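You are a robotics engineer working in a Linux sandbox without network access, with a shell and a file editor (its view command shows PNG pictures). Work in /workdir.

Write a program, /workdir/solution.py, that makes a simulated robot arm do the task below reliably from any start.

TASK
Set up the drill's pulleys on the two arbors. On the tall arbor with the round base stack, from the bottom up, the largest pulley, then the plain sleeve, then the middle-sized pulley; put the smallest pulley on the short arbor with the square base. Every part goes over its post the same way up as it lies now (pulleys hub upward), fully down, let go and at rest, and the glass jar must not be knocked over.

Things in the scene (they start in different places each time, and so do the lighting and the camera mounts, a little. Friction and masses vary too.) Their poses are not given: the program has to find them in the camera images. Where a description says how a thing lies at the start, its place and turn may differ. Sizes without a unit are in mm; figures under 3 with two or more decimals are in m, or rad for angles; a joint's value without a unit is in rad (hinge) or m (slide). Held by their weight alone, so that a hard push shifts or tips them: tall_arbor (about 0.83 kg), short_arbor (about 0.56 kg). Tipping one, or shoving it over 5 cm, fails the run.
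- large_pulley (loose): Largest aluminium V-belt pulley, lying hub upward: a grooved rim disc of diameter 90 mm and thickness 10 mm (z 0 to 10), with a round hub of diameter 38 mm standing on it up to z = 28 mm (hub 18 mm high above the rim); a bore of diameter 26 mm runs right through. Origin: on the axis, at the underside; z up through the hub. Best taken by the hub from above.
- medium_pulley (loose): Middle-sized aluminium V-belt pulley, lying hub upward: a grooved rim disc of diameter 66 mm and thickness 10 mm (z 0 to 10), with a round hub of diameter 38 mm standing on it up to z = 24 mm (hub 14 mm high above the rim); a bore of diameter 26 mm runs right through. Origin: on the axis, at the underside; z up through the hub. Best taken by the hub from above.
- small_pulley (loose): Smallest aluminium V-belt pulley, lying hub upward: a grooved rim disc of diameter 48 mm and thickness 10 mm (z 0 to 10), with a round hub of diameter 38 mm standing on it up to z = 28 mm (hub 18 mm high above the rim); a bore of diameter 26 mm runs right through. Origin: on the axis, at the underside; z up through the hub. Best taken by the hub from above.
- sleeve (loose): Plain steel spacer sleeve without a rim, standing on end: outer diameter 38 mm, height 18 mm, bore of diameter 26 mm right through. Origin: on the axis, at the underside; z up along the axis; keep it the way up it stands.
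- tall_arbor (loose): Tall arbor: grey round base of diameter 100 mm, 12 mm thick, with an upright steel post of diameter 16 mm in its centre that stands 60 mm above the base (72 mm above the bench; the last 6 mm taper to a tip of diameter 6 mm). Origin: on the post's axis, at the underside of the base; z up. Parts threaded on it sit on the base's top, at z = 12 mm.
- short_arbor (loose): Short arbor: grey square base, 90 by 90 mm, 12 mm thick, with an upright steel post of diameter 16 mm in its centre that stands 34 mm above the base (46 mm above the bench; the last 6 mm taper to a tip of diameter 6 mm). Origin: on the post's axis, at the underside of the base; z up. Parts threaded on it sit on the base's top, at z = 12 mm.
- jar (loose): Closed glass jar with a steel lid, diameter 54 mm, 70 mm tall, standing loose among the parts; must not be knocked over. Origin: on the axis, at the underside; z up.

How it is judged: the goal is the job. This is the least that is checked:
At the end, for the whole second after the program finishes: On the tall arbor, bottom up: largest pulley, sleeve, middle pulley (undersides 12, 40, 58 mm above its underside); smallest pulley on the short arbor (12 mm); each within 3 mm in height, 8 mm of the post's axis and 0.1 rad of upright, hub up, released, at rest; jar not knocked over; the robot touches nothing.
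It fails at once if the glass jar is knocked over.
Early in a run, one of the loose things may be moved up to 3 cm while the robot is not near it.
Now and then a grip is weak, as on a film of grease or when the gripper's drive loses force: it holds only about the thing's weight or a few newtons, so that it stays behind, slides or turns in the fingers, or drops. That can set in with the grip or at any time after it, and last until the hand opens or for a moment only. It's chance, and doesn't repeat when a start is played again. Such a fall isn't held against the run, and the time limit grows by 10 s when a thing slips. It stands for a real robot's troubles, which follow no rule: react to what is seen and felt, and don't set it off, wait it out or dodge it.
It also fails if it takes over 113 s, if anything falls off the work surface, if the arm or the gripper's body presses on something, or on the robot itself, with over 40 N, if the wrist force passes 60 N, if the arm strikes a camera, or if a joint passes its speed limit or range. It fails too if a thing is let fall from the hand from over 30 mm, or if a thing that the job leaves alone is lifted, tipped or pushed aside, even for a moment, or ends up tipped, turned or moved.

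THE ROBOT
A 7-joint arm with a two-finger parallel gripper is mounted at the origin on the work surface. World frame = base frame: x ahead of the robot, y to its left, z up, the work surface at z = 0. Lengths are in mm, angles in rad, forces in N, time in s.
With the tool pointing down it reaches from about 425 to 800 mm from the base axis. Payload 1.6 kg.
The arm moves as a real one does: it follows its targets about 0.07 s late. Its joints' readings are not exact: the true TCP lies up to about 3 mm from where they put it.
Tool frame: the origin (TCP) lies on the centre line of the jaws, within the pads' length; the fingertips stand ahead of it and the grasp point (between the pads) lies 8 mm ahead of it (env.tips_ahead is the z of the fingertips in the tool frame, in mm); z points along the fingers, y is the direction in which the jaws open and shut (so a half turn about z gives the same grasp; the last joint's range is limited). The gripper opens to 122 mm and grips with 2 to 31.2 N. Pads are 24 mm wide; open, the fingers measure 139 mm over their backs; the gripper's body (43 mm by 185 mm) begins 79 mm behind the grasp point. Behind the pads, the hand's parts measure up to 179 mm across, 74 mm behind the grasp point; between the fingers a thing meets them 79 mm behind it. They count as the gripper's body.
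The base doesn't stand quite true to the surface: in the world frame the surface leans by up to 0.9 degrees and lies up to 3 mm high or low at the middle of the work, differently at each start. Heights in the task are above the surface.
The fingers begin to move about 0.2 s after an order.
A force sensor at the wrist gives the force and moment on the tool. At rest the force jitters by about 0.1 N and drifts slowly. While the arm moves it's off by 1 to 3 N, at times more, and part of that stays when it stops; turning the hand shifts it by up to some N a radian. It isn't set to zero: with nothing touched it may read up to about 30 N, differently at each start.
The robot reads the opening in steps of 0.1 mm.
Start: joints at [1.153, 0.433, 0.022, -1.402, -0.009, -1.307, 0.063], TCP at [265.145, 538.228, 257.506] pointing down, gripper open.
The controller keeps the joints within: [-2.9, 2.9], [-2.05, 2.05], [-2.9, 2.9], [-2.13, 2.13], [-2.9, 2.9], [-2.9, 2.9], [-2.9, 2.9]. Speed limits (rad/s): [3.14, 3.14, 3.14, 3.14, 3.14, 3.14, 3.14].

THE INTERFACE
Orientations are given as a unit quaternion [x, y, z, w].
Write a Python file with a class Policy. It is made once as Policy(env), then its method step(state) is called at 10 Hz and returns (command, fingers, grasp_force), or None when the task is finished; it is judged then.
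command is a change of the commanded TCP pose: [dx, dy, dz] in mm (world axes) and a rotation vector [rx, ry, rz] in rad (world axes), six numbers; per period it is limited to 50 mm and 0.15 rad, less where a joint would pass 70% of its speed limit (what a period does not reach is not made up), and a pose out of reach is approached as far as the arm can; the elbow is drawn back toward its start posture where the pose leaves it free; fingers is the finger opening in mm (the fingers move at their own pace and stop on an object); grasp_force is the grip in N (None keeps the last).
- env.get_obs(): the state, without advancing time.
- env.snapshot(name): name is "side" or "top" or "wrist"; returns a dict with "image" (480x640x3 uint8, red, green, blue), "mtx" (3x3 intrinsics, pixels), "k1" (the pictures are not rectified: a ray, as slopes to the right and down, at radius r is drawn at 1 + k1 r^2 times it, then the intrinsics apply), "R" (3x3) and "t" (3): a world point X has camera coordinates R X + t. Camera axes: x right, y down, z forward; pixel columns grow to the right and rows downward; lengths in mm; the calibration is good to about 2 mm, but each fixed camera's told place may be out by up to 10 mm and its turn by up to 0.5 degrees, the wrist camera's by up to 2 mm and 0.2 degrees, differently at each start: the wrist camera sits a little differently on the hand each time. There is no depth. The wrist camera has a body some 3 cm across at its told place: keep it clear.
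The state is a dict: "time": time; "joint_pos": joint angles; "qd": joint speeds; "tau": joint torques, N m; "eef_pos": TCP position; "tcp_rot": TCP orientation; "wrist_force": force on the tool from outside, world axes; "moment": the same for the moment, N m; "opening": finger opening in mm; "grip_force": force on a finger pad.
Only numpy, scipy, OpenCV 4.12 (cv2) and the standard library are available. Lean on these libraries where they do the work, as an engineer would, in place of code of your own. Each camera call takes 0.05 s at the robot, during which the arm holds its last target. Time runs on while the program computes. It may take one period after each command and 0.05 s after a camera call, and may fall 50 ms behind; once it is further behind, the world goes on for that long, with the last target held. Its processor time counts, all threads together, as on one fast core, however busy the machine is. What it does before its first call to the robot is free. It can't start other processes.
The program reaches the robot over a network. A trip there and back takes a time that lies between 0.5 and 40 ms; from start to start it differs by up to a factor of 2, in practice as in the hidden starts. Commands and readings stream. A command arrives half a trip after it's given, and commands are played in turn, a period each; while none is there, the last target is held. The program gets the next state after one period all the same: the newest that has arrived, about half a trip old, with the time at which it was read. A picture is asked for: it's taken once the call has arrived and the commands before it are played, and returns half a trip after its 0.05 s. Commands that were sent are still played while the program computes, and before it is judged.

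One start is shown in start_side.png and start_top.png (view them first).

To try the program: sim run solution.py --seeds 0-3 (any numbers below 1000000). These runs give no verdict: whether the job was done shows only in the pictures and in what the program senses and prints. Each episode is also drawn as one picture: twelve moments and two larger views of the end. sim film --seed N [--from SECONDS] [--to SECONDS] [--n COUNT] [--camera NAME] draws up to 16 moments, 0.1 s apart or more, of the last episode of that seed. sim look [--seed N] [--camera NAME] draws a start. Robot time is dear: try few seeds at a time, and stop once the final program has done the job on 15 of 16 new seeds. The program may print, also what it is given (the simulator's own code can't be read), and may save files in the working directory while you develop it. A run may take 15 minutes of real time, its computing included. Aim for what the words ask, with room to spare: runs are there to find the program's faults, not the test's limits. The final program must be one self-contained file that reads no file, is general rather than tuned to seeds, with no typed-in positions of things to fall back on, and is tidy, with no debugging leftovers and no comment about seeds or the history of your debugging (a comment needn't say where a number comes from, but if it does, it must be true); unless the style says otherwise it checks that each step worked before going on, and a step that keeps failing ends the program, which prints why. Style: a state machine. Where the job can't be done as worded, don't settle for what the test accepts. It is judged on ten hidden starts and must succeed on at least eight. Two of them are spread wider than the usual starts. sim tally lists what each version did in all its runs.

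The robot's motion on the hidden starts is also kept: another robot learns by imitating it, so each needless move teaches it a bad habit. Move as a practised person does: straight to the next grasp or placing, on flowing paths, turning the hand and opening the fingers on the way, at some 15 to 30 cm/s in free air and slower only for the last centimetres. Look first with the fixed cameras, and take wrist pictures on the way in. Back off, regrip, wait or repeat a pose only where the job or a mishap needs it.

View /workdir/start_side.png

View /workdir/start_top.png

```bash
cd /workdir; ls -la; sim --help; sim run --help; sim look --help; sim film --help; nproc; python3 -c "import cv2,scipy,numpy;print(cv2.__version__,scipy.__version__,numpy.__version__)"
```

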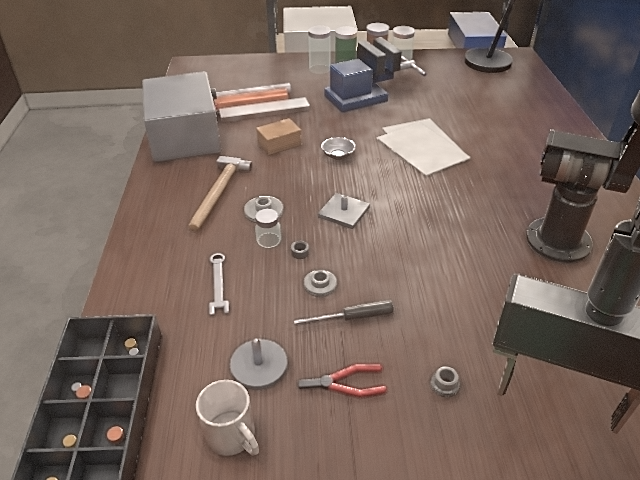

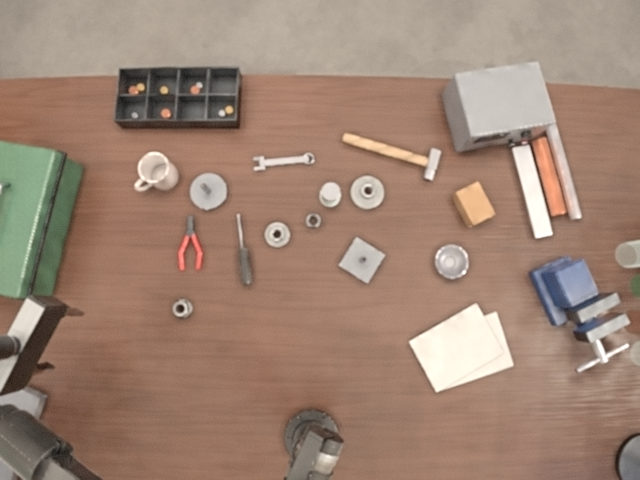

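```text
total 828
drwxr-xr-x  3 agent agent   4096 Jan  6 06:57 .
drwxr-xr-x 23 root  root    4096 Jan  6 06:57 ..
drwxr-xr-x  2 agent agent   4096 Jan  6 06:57 pics
-rw-r--r--  1 agent agent 438259 Jan  1  1970 start_side.png
-rw-r--r--  1 agent agent 395946 Jan  1  1970 start_top.png
usage: sim [-h] {run,look,film,tally} ...

positional arguments:
  {run,look,film,tally}

options:
  -h, --help            show this help message and exit
usage: sim run [-h] [--seeds SEEDS] [--film] program

positional arguments:
  program

options:
  -h, --help     show this help message and exit
  --seeds SEEDS
  --film
usage: sim look [-h] [--seed SEED] [--camera CAMERA]

options:
  -h, --help       show this help message and exit
  --seed SEED
  --camera CAMERA
usage: sim film [-h] [--seed SEED] [--from START] [--to STOP] [--n N]
                [--camera CAMERA]

options:
  -h, --help       show this help message and exit
  --seed SEED
  --from START
  --to STOP
  --n N
  --camera CAMERA
4
4.12.0 1.16.1 2.3.5
```

```bash
cd /workdir; for s in 0 1 2 3; do sim look --seed $s --camera top; done; sim look --seed 0 --camera wrist; ls pics; sim tally
```

```text
picture: /workdir/pics/look_1.png
picture: /workdir/pics/look_2.png
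picture: /workdir/pics/look_3.png
picture: /workdir/pics/look_4.png
picture: /workdir/pics/look_5.png
look_1.png
look_2.png
look_3.png
look_4.png
look_5.png
no runs yet
```

```bash
cd /workdir; python3 -c "
import cv2,numpy as np
I=[cv2.imread(f'pics/look_{i}.png') for i in range(1,6)]
print([i.shape for i in I])
cv2.imwrite('m.png',np.vstack([np.hstack(I[:2]),np.hstack(I[2:4])]))"
```

View /workdir/m.png

View /workdir/pics/look_5.png

```text
[(480, 640, 3), (480, 640, 3), (480, 640, 3), (480, 640, 3), (480, 640, 3)]
```

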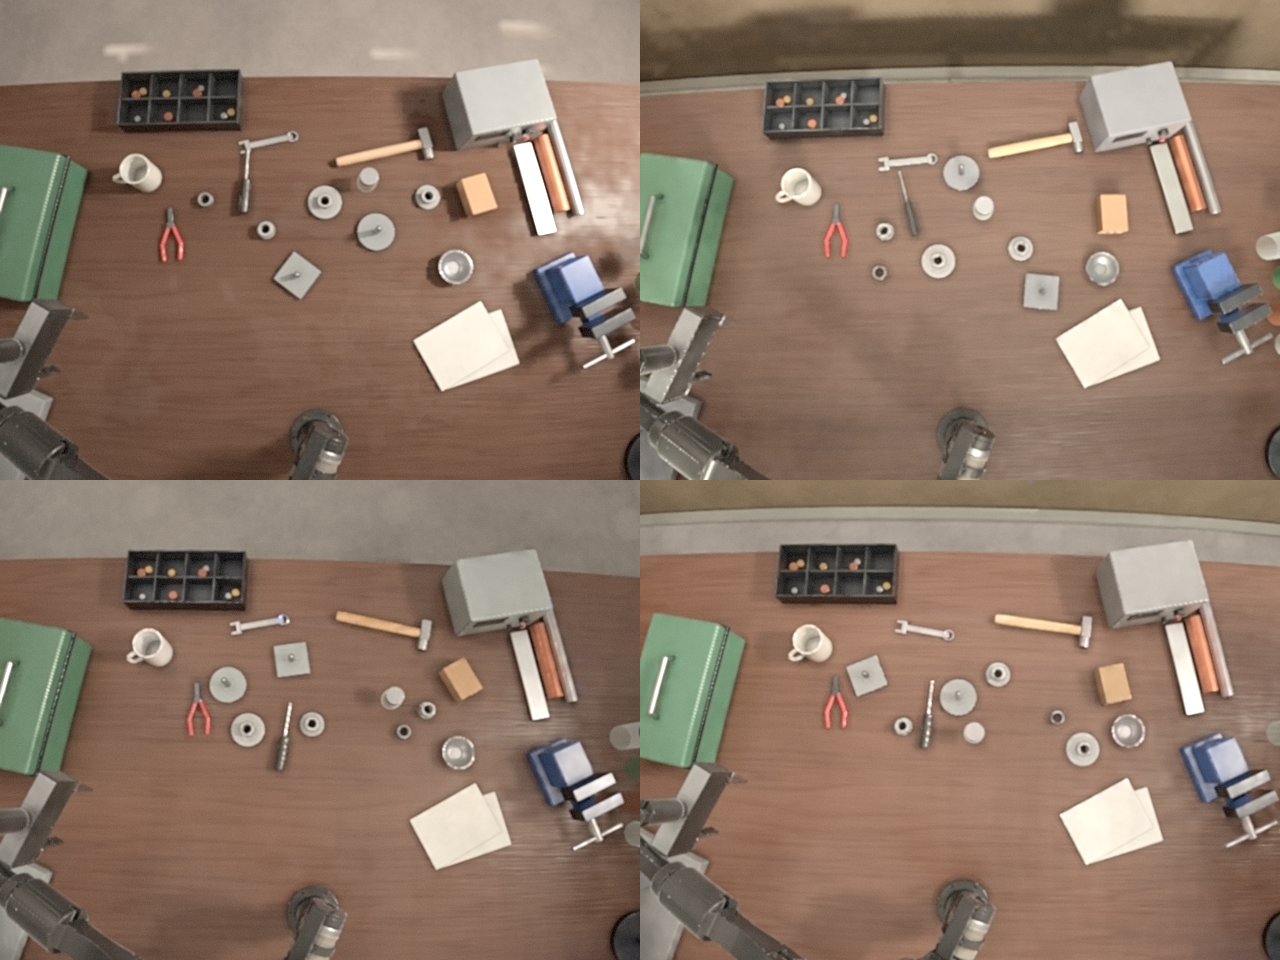

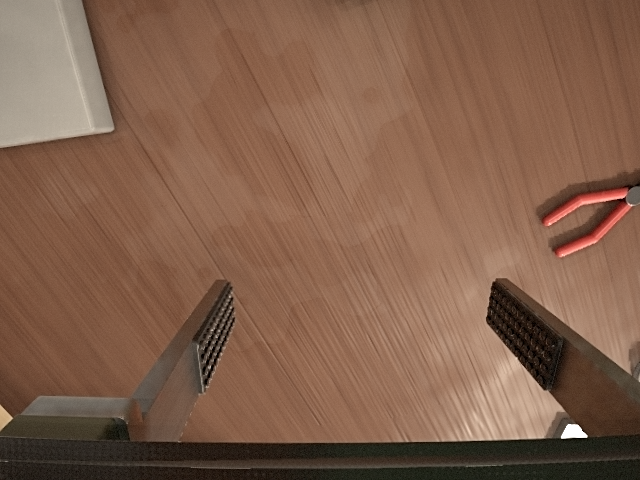

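```bash
cd /workdir; mkdir -p data; cat > probe.py <<'E'
import numpy as np, pickle, os, glob
class Policy:
    def __init__(s, env): s.env=env
    def step(s, st):
        d={n:s.env.snapshot(n) for n in ('top','side','wrist')}
        d['st']=st; d['tips']=s.env.tips_ahead
        import hashlib
        k=len(glob.glob('/workdir/data/p*.pkl'))
        h=hashlib.md5(d['top']['t'].tobytes()).hexdigest()[:6]
        pickle.dump(d,open(f'/workdir/data/p{h}.pkl','wb'))
        print(h)
        return None
E
time sim run probe.py --seeds 0-3; ls data; python3 -c "
import pickle,glob,numpy as np
np.set_printoptions(precision=3,suppress=True)
from scipy.spatial.transform import Rotation as Ro
for f in glob.glob('data/*.pkl')[:2]:
  d=pickle.load(open(f,'rb'));print(d['st'],d['tips'])
  for n in ('top','side','wrist'):
    c=d[n];print(n,list(c),c['mtx'],c['k1'],c['R'],-c['R'].T@c['t'],sep='\n')
  T=Ro.from_quat(d['st']['tcp_rot']).as_matrix();print(T,T.T@c['R'].T,T.T@(-c['R'].T@c['t']-d['st']['eef_pos']),sep='\n')
"
```

```text
seed 0: ran (1.51 s)
  peaks (forces smoothed over 0.04 s; joint_speed as a share of its limit): {'wrist_N': 0.05, 'joint_speed': 0.0}
  printed:
    23e874
seed 1: ran (1.5 s)
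  peaks (forces smoothed over 0.04 s; joint_speed as a share of its limit): {'wrist_N': 0.39, 'joint_speed': 0.01}
  printed:
    cd4149
seed 2: ran (1.51 s)
  peaks (forces smoothed over 0.04 s; joint_speed as a share of its limit): {'wrist_N': 1.15, 'joint_speed': 0.01}
  printed:
    75680f
seed 3: ran (1.48 s)
  peaks (forces smoothed over 0.04 s; joint_speed as a share of its limit): {'wrist_N': 2.49, 'joint_speed': 0.02}
  printed:
    d9c1e9
4 run
p23e874.pkl
p75680f.pkl
pcd4149.pkl
pd9c1e9.pkl
{'time': 0.0, 'joint_pos': array([ 1.158,  0.433,  0.026, -1.409, -0.004, -1.304,  0.064]), 'qd': array([ 0.01 , -0.004,  0.016, -0.   , -0.006, -0.001, -0.01 ]), 'tau': array([ -0.239, -25.662,  -1.066,   7.834,  -0.364,  -0.191,   0.011]), 'eef_pos': array([258.823, 538.923, 254.088]), 'tcp_rot': array([ 0.848,  0.53 , -0.004, -0.001]), 'wrist_force': array([ 0.801, -5.235, -2.358]), 'moment': array([-0.052,  0.012, -0.066]), 'grip_force': 0.0, 'opening': 121.905} 19.0
top
['image', 'mtx', 'k1', 'R', 't']
[[431.582   0.    317.985]
 [  0.    431.582 235.472]
 [  0.      0.      1.   ]]
-0.08711848430893689
[[-0.02  -1.    -0.005]
 [-0.99   0.02  -0.138]
 [ 0.138  0.003 -0.99 ]]
[ 359.402   11.245 1186.865]
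side
['image', 'mtx', 'k1', 'R', 't']
[[558.913   0.    317.75 ]
 [  0.    558.913 243.431]
 [  0.      0.      1.   ]]
-0.0627587504685581
[[-0.998  0.068 -0.002]
 [ 0.047  0.663 -0.747]
 [-0.049 -0.746 -0.664]]
[580.005 866.937 799.443]
wrist
['image', 'mtx', 'k1', 'R', 't']
[[348.004   0.    319.443]
 [  0.    348.004 233.199]
 [  0.      0.      1.   ]]
-0.0384923274895409
[[ 0.899 -0.438 -0.006]
 [-0.417 -0.859  0.296]
 [-0.135 -0.264 -0.955]]
[277.749 618.148 384.956]
[[ 0.437  0.899 -0.008]
 [ 0.899 -0.437 -0.002]
 [-0.006 -0.007 -1.   ]]
[[-0.001 -0.957 -0.291]
 [ 1.    -0.001  0.   ]
 [-0.    -0.291  0.957]]
[  78.801  -18.49  -131.186]
{'time': 0.0, 'joint_pos': array([ 1.149,  0.443,  0.026, -1.411, -0.005, -1.304,  0.061]), 'qd': array([-0.013, -0.015, -0.005,  0.012,  0.007, -0.005, -0.008]), 'tau': array([  0.103, -17.627,  -0.969,   7.909,  -0.391,  -0.038,   0.013]), 'eef_pos': array([263.598, 536.812, 247.654]), 'tcp_rot': array([ 0.849,  0.528, -0.008,  0.002]), 'wrist_force': array([2.586, 0.014, 0.29 ]), 'moment': array([-0.001, -0.039, -0.023]), 'grip_force': 0.0, 'opening': 121.905} 19.0
top
['image', 'mtx', 'k1', 'R', 't']
[[431.582   0.    317.985]
 [  0.    431.582 235.472]
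 [  0.      0.      1.   ]]
-0.08711848430893689
[[ 0.024 -1.    -0.009]
 [-0.991 -0.022 -0.131]
 [ 0.131  0.012 -0.991]]
[ 354.416    3.614 1190.078]
side
['image', 'mtx', 'k1', 'R', 't']
[[558.913   0.    317.75 ]
 [  0.    558.913 243.431]
 [  0.      0.      1.   ]]
-0.0627587504685581
[[-0.999  0.037 -0.009]
 [ 0.03   0.64  -0.768]
 [-0.022 -0.768 -0.641]]
[538.088 876.647 790.445]
wrist
['image', 'mtx', 'k1', 'R', 't']
[[348.004   0.    319.443]
 [  0.    348.004 233.199]
 [  0.      0.      1.   ]]
-0.0384923274895409
[[ 0.897 -0.442 -0.004]
 [-0.42  -0.855  0.306]
 [-0.139 -0.273 -0.952]]
[283.015 617.442 377.943]
[[ 0.441  0.897 -0.012]
 [ 0.897 -0.442 -0.012]
 [-0.016 -0.005 -1.   ]]
[[-0.    -0.957 -0.291]
 [ 1.    -0.001  0.   ]
 [-0.001 -0.291  0.957]]
[  78.811  -18.836 -131.482]

real	0m9.532s
user	0m0.052s
sys	0m0.012s
```

```bash
cd /workdir; cat > util.py <<'E'
import numpy as np,cv2,pickle,glob
def load(f): return pickle.load(open(f,'rb'))
def save(n,im): cv2.imwrite(n,im[...,::-1])
E
python3 -c "
from util import *
o=[]
for h in ['23e874','cd4149','75680f','d9c1e9']:
  d=load(f'data/p{h}.pkl'); o.append(cv2.resize(d['top']['image'][140:310,130:500],None,fx=2.7,fy=2.7,interpolation=cv2.INTER_CUBIC))
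save('m.png',np.vstack([np.hstack(o[:2]),np.hstack(o[2:])]))
o=[load(f'data/p{h}.pkl')['side']['image'] for h in ['23e874','cd4149','75680f','d9c1e9']]
save('m2.png',np.vstack([np.hstack(o[:2]),np.hstack(o[2:])]))
"; time (for s in $(seq 100 139); do p=$(sim look --seed $s --camera top | awk '{print $2}'); cp $p data/top$s.png; done); ls data | wc -l
```

View /workdir/m.png

View /workdir/m2.png

```text
44

real	2m51.780s
user	0m1.366s
sys	0m0.976s
```

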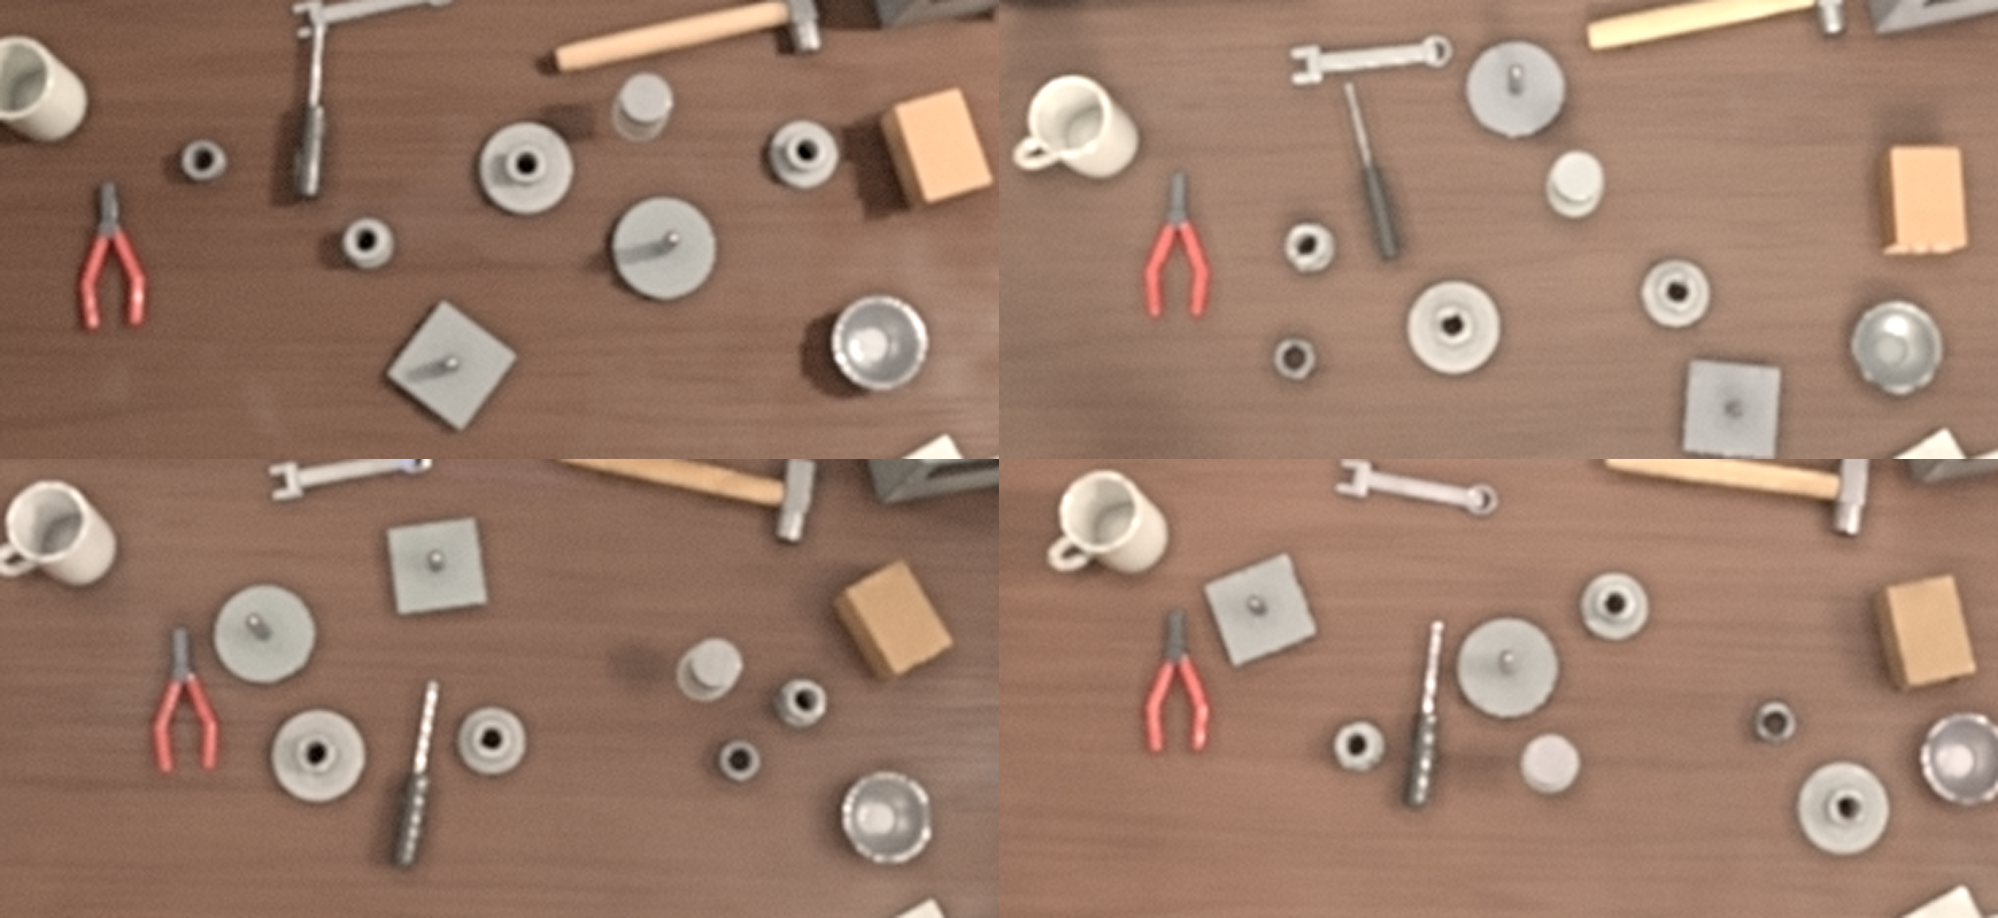

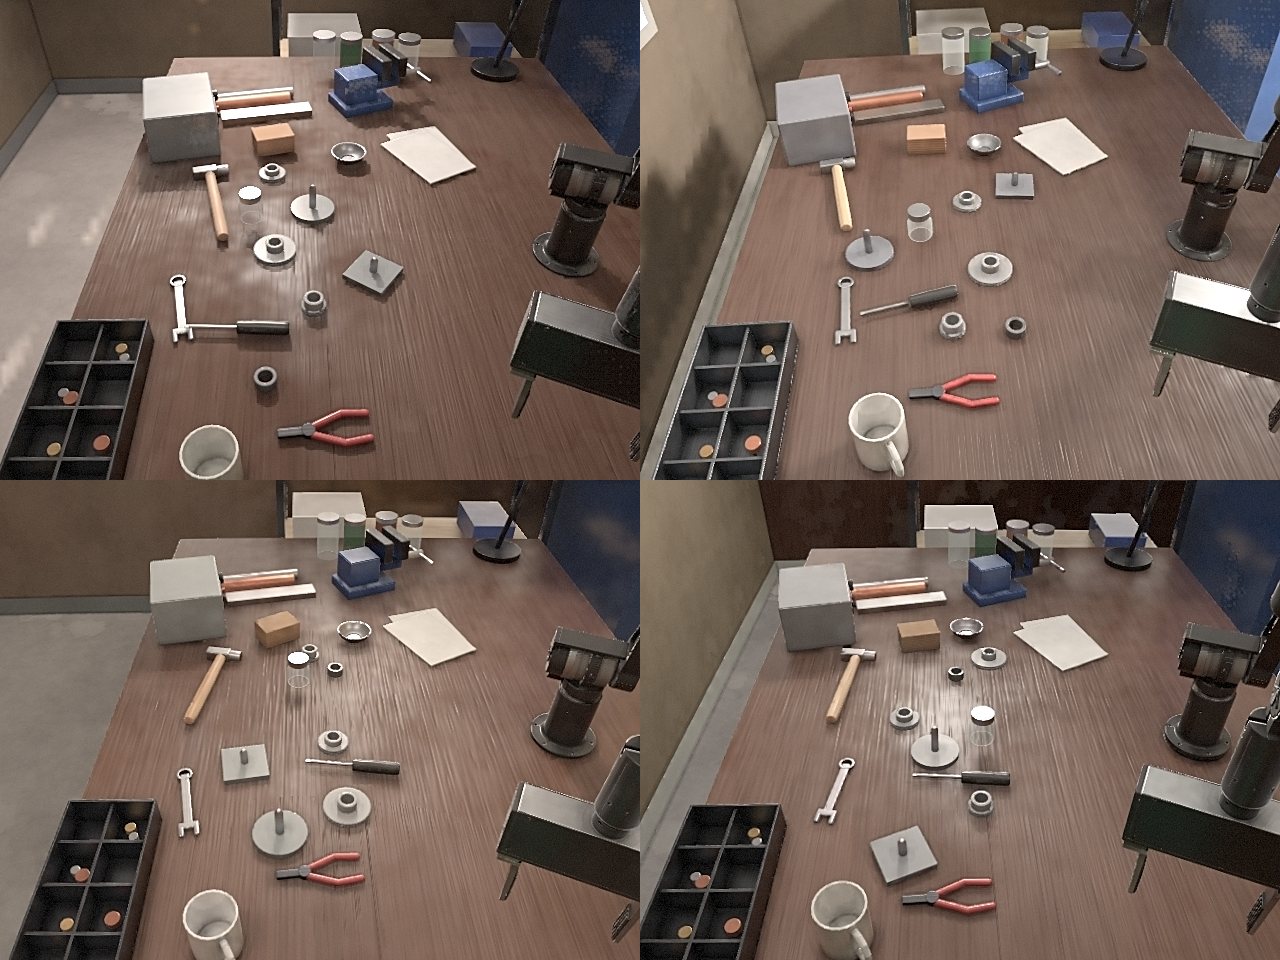

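```bash
cd /workdir; python3 -c "
from util import *
o=[cv2.imread(f'data/top{s}.png')[110:350,90:530,::-1] for s in range(100,140)]
g=lambda o:np.vstack([np.hstack(o[i:i+4]) for i in range(0,len(o),4)])
save('m.png',g(o[:20]))
def red(i):
  i=cv2.GaussianBlur(i.astype('f4'),(0,0),.7)+5; r=(i[...,0]-i[...,1])/(i[...,0]+i[...,1]); return np.clip(r*1200+30,0,255).astype('u1')
cv2.imwrite('m2.png',g([red(i) for i in o[20:]]))
"
```

View /workdir/m.png

View /workdir/m2.png

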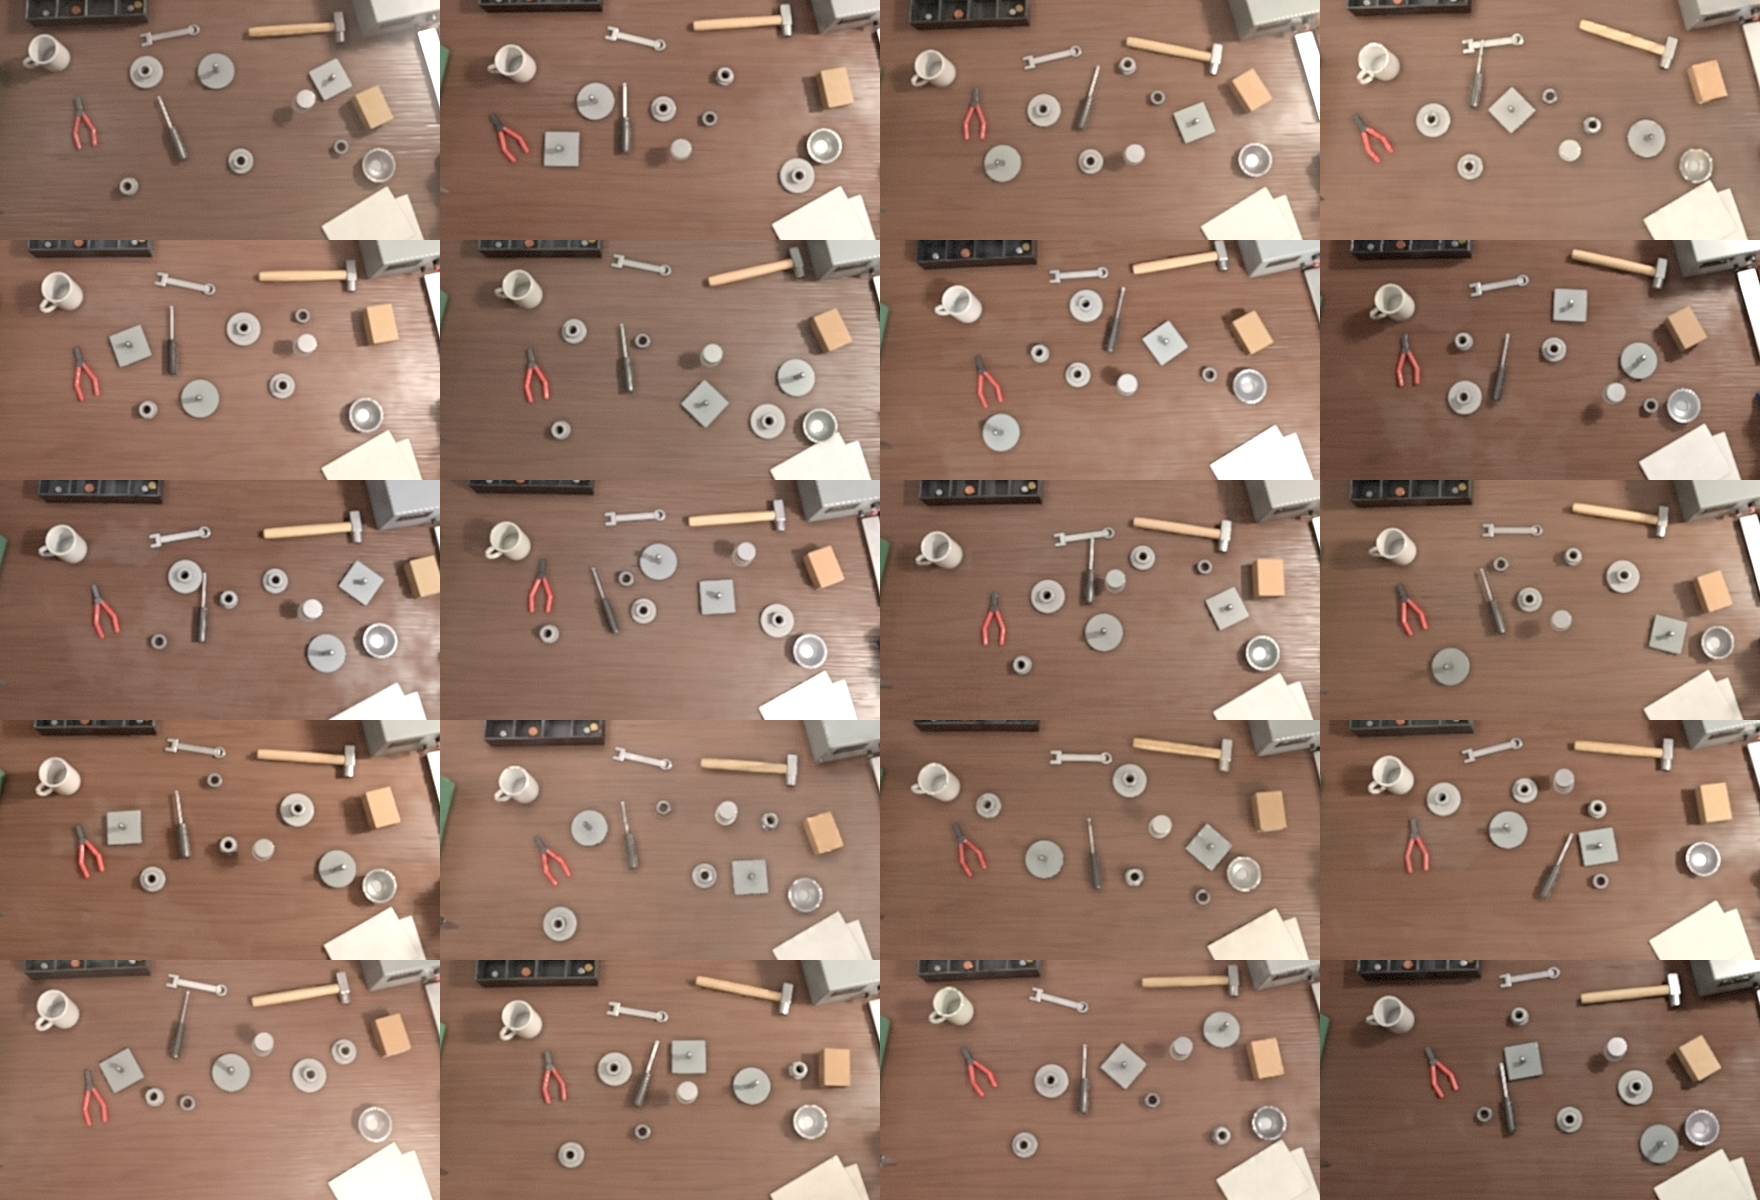

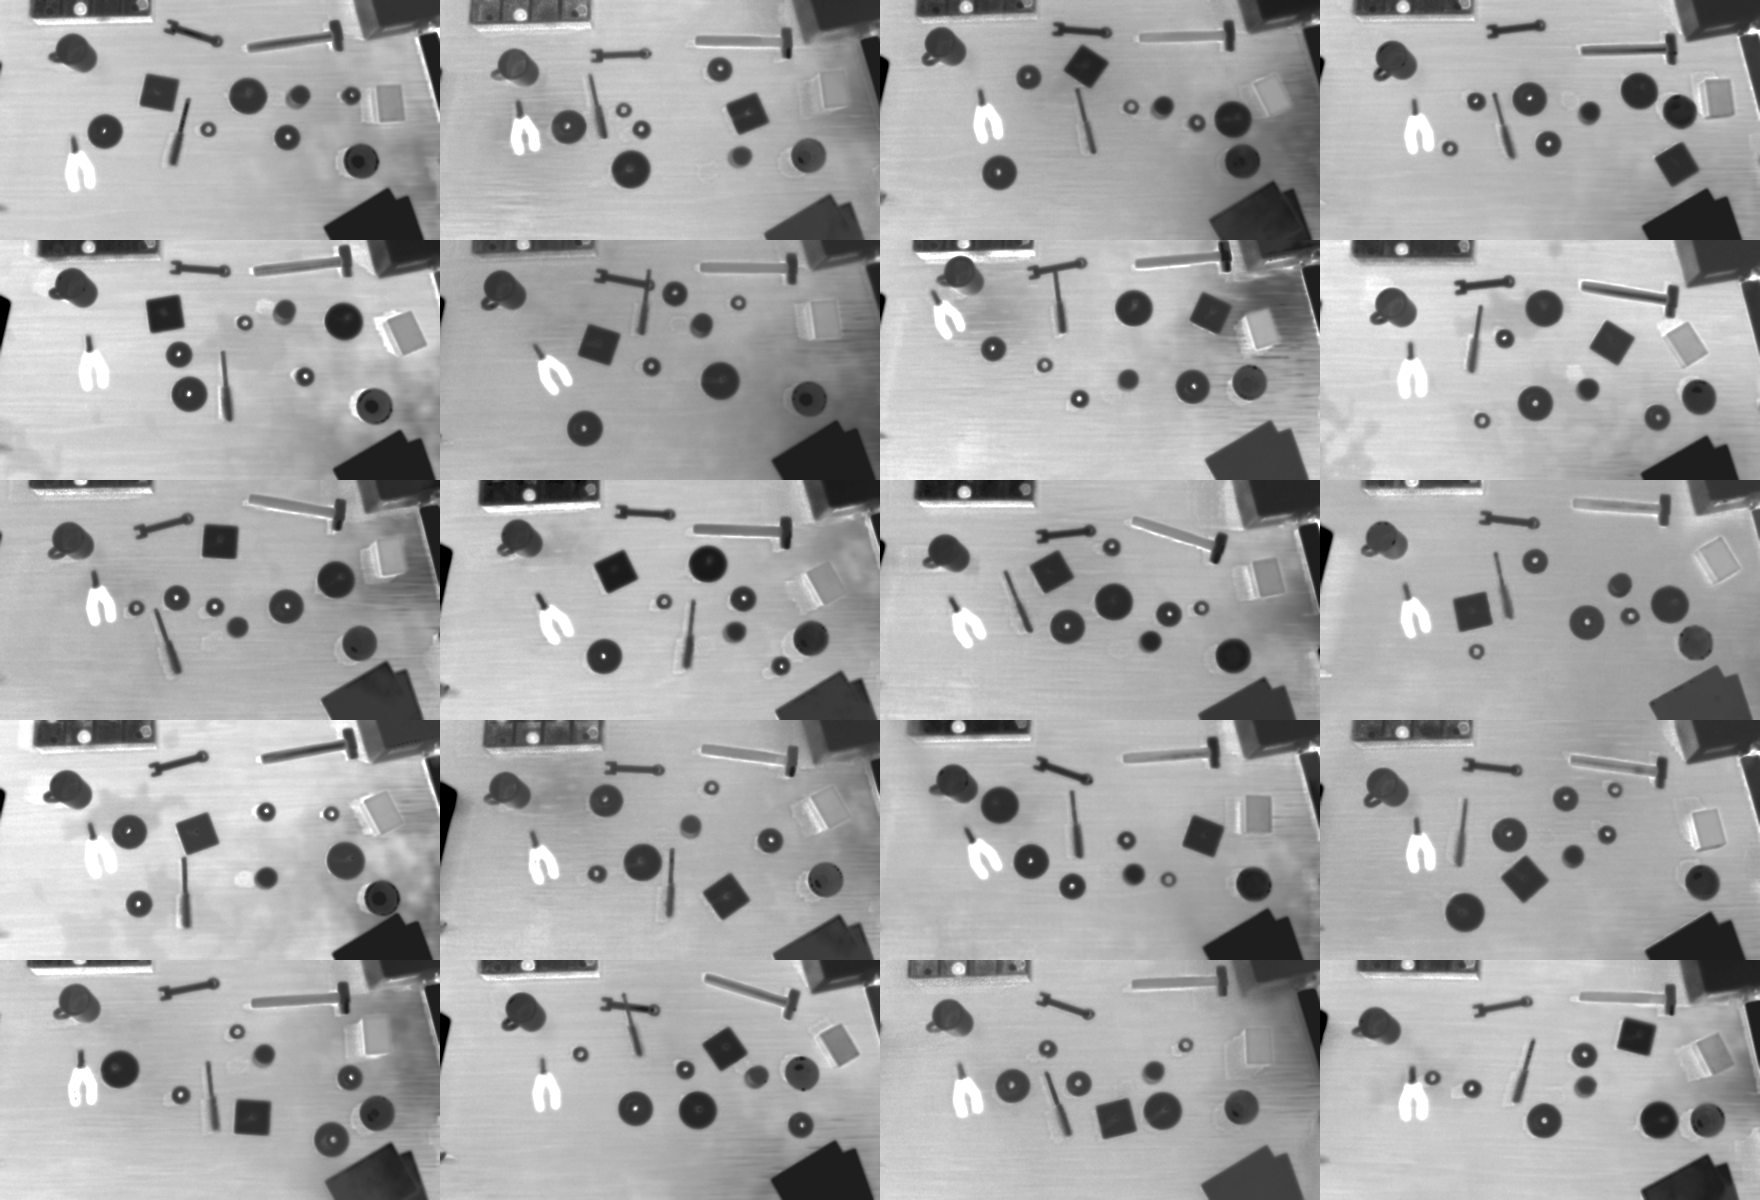

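```bash
cd /workdir; cat > vis1.py <<'E'
from collections import namedtuple

import cv2
import numpy as np
from scipy.optimize import least_squares
from scipy.spatial.transform import Rotation

cv2.setNumThreads(1)

# ---------------------------------------------------------------- the things (mm)
Shape = namedtuple("Shape", "radius thick height")    # of the lowest disc; overall height
SHAPES = {
    "large_pulley": Shape(45, 10, 28),
    "medium_pulley": Shape(33, 10, 24),
    "small_pulley": Shape(24, 10, 28),
    "sleeve": Shape(19, 18, 18),
    "tall_arbor": Shape(50, 12, 72),
    "short_arbor": Shape(45, 12, 46),                 # half the side of the square
    "jar": Shape(27, 70, 70),
}
PARTS = ("large_pulley", "sleeve", "medium_pulley", "small_pulley")
HUB_R, BORE_R, POST_R = 19.0, 13.0, 8.0


# ---------------------------------------------------------------- pictures
class Picture:
    """A snapshot with its camera model."""

    def __init__(self, shot):
        self.rgb = shot["image"]
        self.mtx, self.k1 = np.asarray(shot["mtx"]), float(shot["k1"])
        self.R, self.t = np.asarray(shot["R"]), np.asarray(shot["t"])
        self.eye = -self.R.T @ self.t

    def project(self, points):
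        cam = points @ self.R.T + self.t
        slope = cam[..., :2] / np.maximum(cam[..., 2:], 1.0)
        r2 = np.minimum((slope ** 2).sum(-1, keepdims=True), 2.5)
        return slope * (1 + self.k1 * r2) * self.mtx[[0, 1], [0, 1]] + self.mtx[:2, 2]

    def slide(self, xy, z_from, z_to):
        """Follow the line of sight through (xy, z_from) to the height z_to."""
        return self.eye[:2] + (xy - self.eye[:2]) * (self.eye[2] - z_to) / (self.eye[2] - z_from)

    def plan_view(self, corner, shape, cell, z):
        """The picture redrawn on the level plane z: rows along x, columns along y."""
        step = 4
        rows, cols = (-(-n // step) + 2 for n in shape)
        ix, iy = np.mgrid[:rows, :cols] * step - (step + 1) / 2
        grid = np.dstack([corner[0] + ix * cell, corner[1] + iy * cell, np.full(ix.shape, z)])
        pixels = cv2.resize(self.project(grid).astype(np.float32), None, fx=step, fy=step)
        pixels = np.ascontiguousarray(pixels[2:2 + shape[0], 2:2 + shape[1]]) 
        return cv2.remap(self.rgb, pixels, None, cv2.INTER_LINEAR, borderMode=cv2.BORDER_REPLICATE)
E
cat > t0.py <<'E'
from util import *
from vis1 import *
d=load('data/p23e874.pkl');p=Picture(d['top'])
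step=4;ix=(np.mgrid[:10,:10]*step-(step+1)/2)[0].astype('f4')
print(cv2.resize(ix,None,fx=4,fy=4)[:8,0])
for h in ['23e874','cd4149','75680f','d9c1e9']:
  p=Picture(load(f'data/p{h}.pkl')['top']);print(p.eye,Rotation.from_matrix(p.R).as_rotvec())
E
python3 t0.py
```

```text
[-2.5 -2.5 -2.  -1.   0.   1.   2.   3. ]
[ 367.42308571  -11.57867686 1169.63966701] [ 2.13363846 -2.15647679  0.14585998]
[ 359.40173432   11.24450734 1186.86492131] [ 2.12572968 -2.16926759  0.14516894]
[ 356.45233269   12.88354052 1193.80555392] [ 2.16561819 -2.13346728  0.17826634]
[ 354.41611809    3.61416119 1190.07768089] [ 2.17301007 -2.12374074  0.12972026]
```

```bash
cd /workdir; sed -i 's/pixels\[2:2 + shape\[0\], 2:2 + shape\[1\]\]) /pixels[step:step + shape[0], step:step + shape[1]])/' vis1.py
cat > vis2.py <<'E'


def redness(rgb):
    """High on the wooden bench, near zero on bare metal, whatever the brightness."""
    red, green = rgb[..., 0].astype(np.float32), rgb[..., 1].astype(np.float32)
    return (red - green) / (red + green + 10)


def local_median(values, shrink, size):
    """A wide median of an 8-bit image, worked out at a coarse scale."""
    small = cv2.medianBlur(np.ascontiguousarray(values[::shrink, ::shrink]), size)
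    return cv2.resize(small.astype(np.float32), values.shape[::-1])


class Overview:
    """What the top camera shows of the bench, as a map in millimetres."""

    CELL, LEVEL = 2.5, 10.0
    CORNER, SIZE = np.array([100.0, -650.0]), (320, 520)

    def __init__(self, picture):
        self.picture = picture
        rgb = picture.plan_view(self.CORNER, self.SIZE, self.CELL, self.LEVEL)
        self.light = cv2.cvtColor(rgb, cv2.COLOR_RGB2GRAY).astype(np.float32)
        red = cv2.GaussianBlur(redness(rgb), (0, 0), 0.6)
        wood = np.maximum(local_median(np.clip(red * 800, 0, 255).astype(np.uint8), 4, 21) / 800, 0.04)
        self.metal = np.clip((0.9 - red / wood) / 0.6, 0, 1).astype(np.float32)
        self.red, self.wood = red, wood
        ix, iy = np.mgrid[:self.SIZE[0], :self.SIZE[1]]
        self.grid = np.dstack([ix, iy]) * self.CELL + self.CORNER
        reach = np.linalg.norm(self.grid, axis=2)
        self.in_reach = (reach > 340) & (reach < 840)

    def sample(self, layer, xy):
        cells = ((xy - self.CORNER) / self.CELL).astype(np.float32).reshape(1, -1, 2)
        found = cv2.remap(layer, cells[..., ::-1].copy(), None, cv2.INTER_LINEAR, borderMode=cv2.BORDER_REPLICATE)
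        return found.reshape(xy.shape[:-1])

    def rings(self, layer, xy, radii):
        return self.sample(layer, xy + np.multiply.outer(np.asarray(radii, float), circle(32)))

    def outline_match(self, name, turn):
        """How well a metal patch with the thing's outline, and wood around it, fits at each cell."""
        radius = SHAPES[name].radius + (3 if name == "jar" else 0)
        n = int((radius * (1.42 if name == "short_arbor" else 1) + 12) / self.CELL)
        x, y = np.mgrid[-n:n + 1, -n:n + 1] * self.CELL
        size = np.hypot(x, y)
        if name == "short_arbor":
            size = np.maximum(abs(x * np.cos(turn) + y * np.sin(turn)), abs(y * np.cos(turn) - x * np.sin(turn)))
        inside = (size < radius - 1) & (size > max(radius - 10, BORE_R * (name in PARTS)))
        outside = (size > radius + 2) & (size < radius + 10)
        kernel = inside / inside.sum() - outside / outside.sum()
        return cv2.filter2D(self.metal, -1, kernel.astype(np.float32), borderType=cv2.BORDER_REPLICATE)

    def look_match(self, name, xy):
        """How well the inside of an outline suits the thing: a dark bore, or a plain face."""
        shape = SHAPES[name]
        if name in PARTS:
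            top = self.picture.slide(xy, shape.height * 0.8, self.LEVEL)
            bore = self.rings(self.light, top, [2, 5]).mean()
            ring = np.median(self.rings(self.light, top, [15, 17]))
            return np.clip((1 - bore / ring) / (0.25 if name == "sleeve" else 0.4), 0, 1)
        radii = np.arange(2, 19, 4) if name == "jar" else np.arange(20, shape.radius - 3, 4)
        face = self.rings(self.light, xy, radii)
        level = np.median(face)
        rough = np.percentile(abs(face - level), 90 if name == "jar" else 65) / level
        return np.clip(1.2 - rough * (2 if name == "jar" else 5), 0, 1) * self.rings(self.metal, xy, radii).mean()

    def candidates(self, name):
        """The likeliest places of a thing, as (score, xy, turn)."""
        turns = np.arange(9) * np.pi / 18 if name == "short_arbor" else [0.0]
        matches = np.stack([self.outline_match(name, turn) for turn in turns])
        best = matches.max(0) * self.in_reach
        peaks = np.argwhere((best == cv2.dilate(best, np.ones((13, 13)))) & (best > 0.25))
        found = []
        for i, j in sorted(peaks, key=lambda p: -best[tuple(p)])[:10]:
            xy = self.grid[i, j]
            score = best[i, j] * (0.3 + 0.7 * self.look_match(name, xy))
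            level = 55.0 if name == "jar" else self.LEVEL
            found.append((score, self.picture.slide(xy, self.LEVEL, level), turns[matches[:, i, j].argmax()]))
        return sorted(found, key=lambda c: -c[0])


def circle(count):
    angles = np.arange(count) * 2 * np.pi / count
    return np.stack([np.cos(angles), np.sin(angles)], 1)
E
cat > t1.py <<'E'
from util import *
import time
exec(open('vis1.py').read()+open('vis2.py').read())
c=dict(load('data/pcd4149.pkl')['top'])
outs=[]
for s in range(100,140):
  c['image']=cv2.imread(f'data/top{s}.png')[...,::-1].copy();p=Picture(c)
  t=time.time();o=Overview(p);C={n:o.candidates(n) for n in SHAPES};t=time.time()-t
  print(s,'%.2f'%t,' | '.join(n[:5]+' %.2f %.2f'%(C[n][0][0],C[n][1][0] if len(C[n])>1 else 0) for n in C))
  im=c['image'].copy()
  for n in C:
    u=p.project(np.r_[C[n][0][1],10]).astype(int);cv2.putText(im,{'sleeve':'v','tall_arbor':'T','short_arbor':'Q'}.get(n,n[0]),tuple(u+[8,-8]),0,.6,(0,255,0),2)
  outs.append(im[110:350,90:530])
g=lambda o:np.vstack([np.hstack(o[i:i+4]) for i in range(0,len(o),4)])
save('m.png',g(outs[:20]));save('m2.png',g(outs[20:]))
E
python3 t1.py
```

```text
100 0.67 large 0.84 0.44 | mediu 0.90 0.17 | small 0.87 0.55 | sleev 0.68 0.53 | tall_ 0.83 0.74 | short 0.86 0.63 | jar 0.64 0.54
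101 0.66 large 0.82 0.23 | mediu 0.85 0.40 | small 0.85 0.70 | sleev 0.80 0.49 | tall_ 0.75 0.63 | short 0.67 0.61 | jar 0.87 0.43
102 0.65 large 0.88 0.34 | mediu 0.90 0.18 | small 0.86 0.57 | sleev 0.74 0.58 | tall_ 0.85 0.65 | short 0.89 0.63 | jar 0.80 0.52
103 0.64 large 0.76 0.32 | mediu 0.85 0.29 | small 0.87 0.66 | sleev 0.75 0.61 | tall_ 0.84 0.81 | short 0.79 0.64 | jar 0.90 0.41
104 0.65 large 0.83 0.36 | mediu 0.88 0.26 | small 0.89 0.66 | sleev 0.78 0.53 | tall_ 0.81 0.80 | short 0.76 0.64 | jar 0.69 0.43
105 0.65 large 0.87 0.45 | mediu 0.80 0.45 | small 0.83 0.73 | sleev 0.82 0.50 | tall_ 0.82 0.75 | short 0.74 0.62 | jar 0.78 0.46
106 0.65 large 0.79 0.26 | mediu 0.85 0.44 | small 0.84 0.71 | sleev 0.85 0.49 | tall_ 0.84 0.82 | short 0.79 0.65 | jar 0.90 0.42
107 0.65 large 0.85 0.43 | mediu 0.89 0.42 | small 0.87 0.69 | sleev 0.85 0.50 | tall_ 0.86 0.72 | short 0.78 0.64 | jar 0.81 0.61
108 0.65 large 0.68 0.36 | mediu 0.80 0.39 | small 0.90 0.79 | sleev 0.83 0.49 | tall_ 0.79 0.78 | short 0.77 0.65 | jar 0.73 0.42
109 0.65 large 0.88 0.31 | mediu 0.87 0.43 | small 0.83 0.67 | sleev 0.78 0.49 | tall_ 0.77 0.69 | short 0.76 0.61 | jar 0.66 0.61
110 0.66 large 0.84 0.42 | mediu 0.84 0.40 | small 0.87 0.67 | sleev 0.82 0.49 | tall_ 0.86 0.75 | short 0.82 0.63 | jar 0.80 0.43
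111 0.65 large 0.90 0.45 | mediu 0.89 0.32 | small 0.88 0.65 | sleev 0.78 0.53 | tall_ 0.83 0.67 | short 0.85 0.63 | jar 0.78 0.53
112 0.64 large 0.82 0.44 | mediu 0.85 0.28 | small 0.91 0.73 | sleev 0.79 0.54 | tall_ 0.84 0.77 | short 0.67 0.63 | jar 0.81 0.46
113 0.65 large 0.88 0.28 | mediu 0.90 0.24 | small 0.83 0.57 | sleev 0.71 0.56 | tall_ 0.86 0.71 | short 0.78 0.64 | jar 0.71 0.46
114 0.65 large 0.69 0.30 | mediu 0.74 0.24 | small 0.90 0.67 | sleev 0.80 0.51 | tall_ 0.84 0.72 | short 0.75 0.61 | jar 0.76 0.44
115 0.65 large 0.71 0.27 | mediu 0.79 0.42 | small 0.85 0.74 | sleev 0.84 0.47 | tall_ 0.84 0.70 | short 0.72 0.61 | jar 0.65 0.44
116 0.66 large 0.82 0.32 | mediu 0.82 0.40 | small 0.86 0.64 | sleev 0.71 0.50 | tall_ 0.77 0.72 | short 0.73 0.61 | jar 0.69 0.41
117 0.65 large 0.83 0.38 | mediu 0.84 0.42 | small 0.85 0.71 | sleev 0.82 0.53 | tall_ 0.85 0.74 | short 0.71 0.63 | jar 0.84 0.49
118 0.65 large 0.83 0.32 | mediu 0.87 0.26 | small 0.87 0.67 | sleev 0.83 0.55 | tall_ 0.79 0.74 | short 0.81 0.62 | jar 0.69 0.48
119 0.65 large 0.71 0.28 | mediu 0.80 0.46 | small 0.81 0.81 | sleev 0.82 0.48 | tall_ 0.87 0.83 | short 0.69 0.65 | jar 0.74 0.44
120 0.66 large 0.80 0.40 | mediu 0.89 0.20 | small 0.86 0.69 | sleev 0.85 0.52 | tall_ 0.89 0.79 | short 0.86 0.65 | jar 0.69 0.60
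121 0.65 large 0.84 0.38 | mediu 0.86 0.18 | small 0.90 0.64 | sleev 0.79 0.58 | tall_ 0.87 0.68 | short 0.89 0.64 | jar 0.68 0.48
122 0.65 large 0.87 0.41 | mediu 0.86 0.25 | small 0.84 0.58 | sleev 0.73 0.69 | tall_ 0.90 0.70 | short 0.80 0.67 | jar 0.74 0.42
123 0.64 large 0.86 0.40 | mediu 0.90 0.40 | small 0.86 0.69 | sleev 0.80 0.54 | tall_ 0.89 0.73 | short 0.91 0.65 | jar 0.82 0.60
124 0.64 large 0.83 0.27 | mediu 0.83 0.33 | small 0.89 0.74 | sleev 0.83 0.51 | tall_ 0.82 0.67 | short 0.73 0.63 | jar 0.68 0.42
125 0.64 large 0.81 0.39 | mediu 0.84 0.23 | small 0.91 0.67 | sleev 0.77 0.54 | tall_ 0.87 0.81 | short 0.81 0.64 | jar 0.73 0.41
126 0.64 large 0.88 0.45 | mediu 0.86 0.24 | small 0.90 0.67 | sleev 0.82 0.57 | tall_ 0.87 0.67 | short 0.81 0.64 | jar 0.78 0.49
127 0.64 large 0.86 0.30 | mediu 0.88 0.39 | small 0.88 0.71 | sleev 0.82 0.51 | tall_ 0.82 0.73 | short 0.85 0.62 | jar 0.86 0.59
128 0.64 large 0.88 0.43 | mediu 0.87 0.25 | small 0.89 0.72 | sleev 0.83 0.53 | tall_ 0.85 0.71 | short 0.75 0.63 | jar 0.82 0.54
129 0.64 large 0.84 0.38 | mediu 0.87 0.37 | small 0.90 0.73 | sleev 0.84 0.51 | tall_ 0.79 0.72 | short 0.76 0.61 | jar 0.77 0.47
130 0.65 large 0.90 0.40 | mediu 0.91 0.22 | small 0.88 0.63 | sleev 0.84 0.53 | tall_ 0.90 0.67 | short 0.88 0.66 | jar 0.86 0.58
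131 0.64 large 0.87 0.36 | mediu 0.87 0.31 | small 0.85 0.61 | sleev 0.75 0.59 | tall_ 0.85 0.68 | short 0.87 0.64 | jar 0.74 0.45
132 0.64 large 0.77 0.33 | mediu 0.85 0.22 | small 0.89 0.70 | sleev 0.81 0.51 | tall_ 0.87 0.79 | short 0.84 0.64 | jar 0.85 0.43
133 0.65 large 0.87 0.41 | mediu 0.89 0.31 | small 0.87 0.62 | sleev 0.78 0.59 | tall_ 0.90 0.63 | short 0.85 0.66 | jar 0.69 0.49
134 0.65 large 0.81 0.37 | mediu 0.87 0.35 | small 0.87 0.55 | sleev 0.69 0.52 | tall_ 0.81 0.74 | short 0.87 0.61 | jar 0.85 0.62
135 0.64 large 0.86 0.26 | mediu 0.86 0.29 | small 0.87 0.59 | sleev 0.69 0.54 | tall_ 0.83 0.68 | short 0.85 0.63 | jar 0.82 0.53
136 0.65 large 0.88 0.25 | mediu 0.87 0.31 | small 0.89 0.69 | sleev 0.80 0.55 | tall_ 0.75 0.62 | short 0.80 0.60 | jar 0.76 0.42
137 0.64 large 0.89 0.31 | mediu 0.90 0.22 | small 0.89 0.74 | sleev 0.82 0.54 | tall_ 0.91 0.72 | short 0.85 0.65 | jar 0.73 0.40
138 0.64 large 0.85 0.40 | mediu 0.89 0.18 | small 0.84 0.55 | sleev 0.72 0.57 | tall_ 0.89 0.64 | short 0.87 0.65 | jar 0.72 0.50
139 0.64 large 0.88 0.44 | mediu 0.88 0.29 | small 0.88 0.71 | sleev 0.75 0.51 | tall_ 0.88 0.66 | short 0.84 0.65 | jar 0.75 0.46
```

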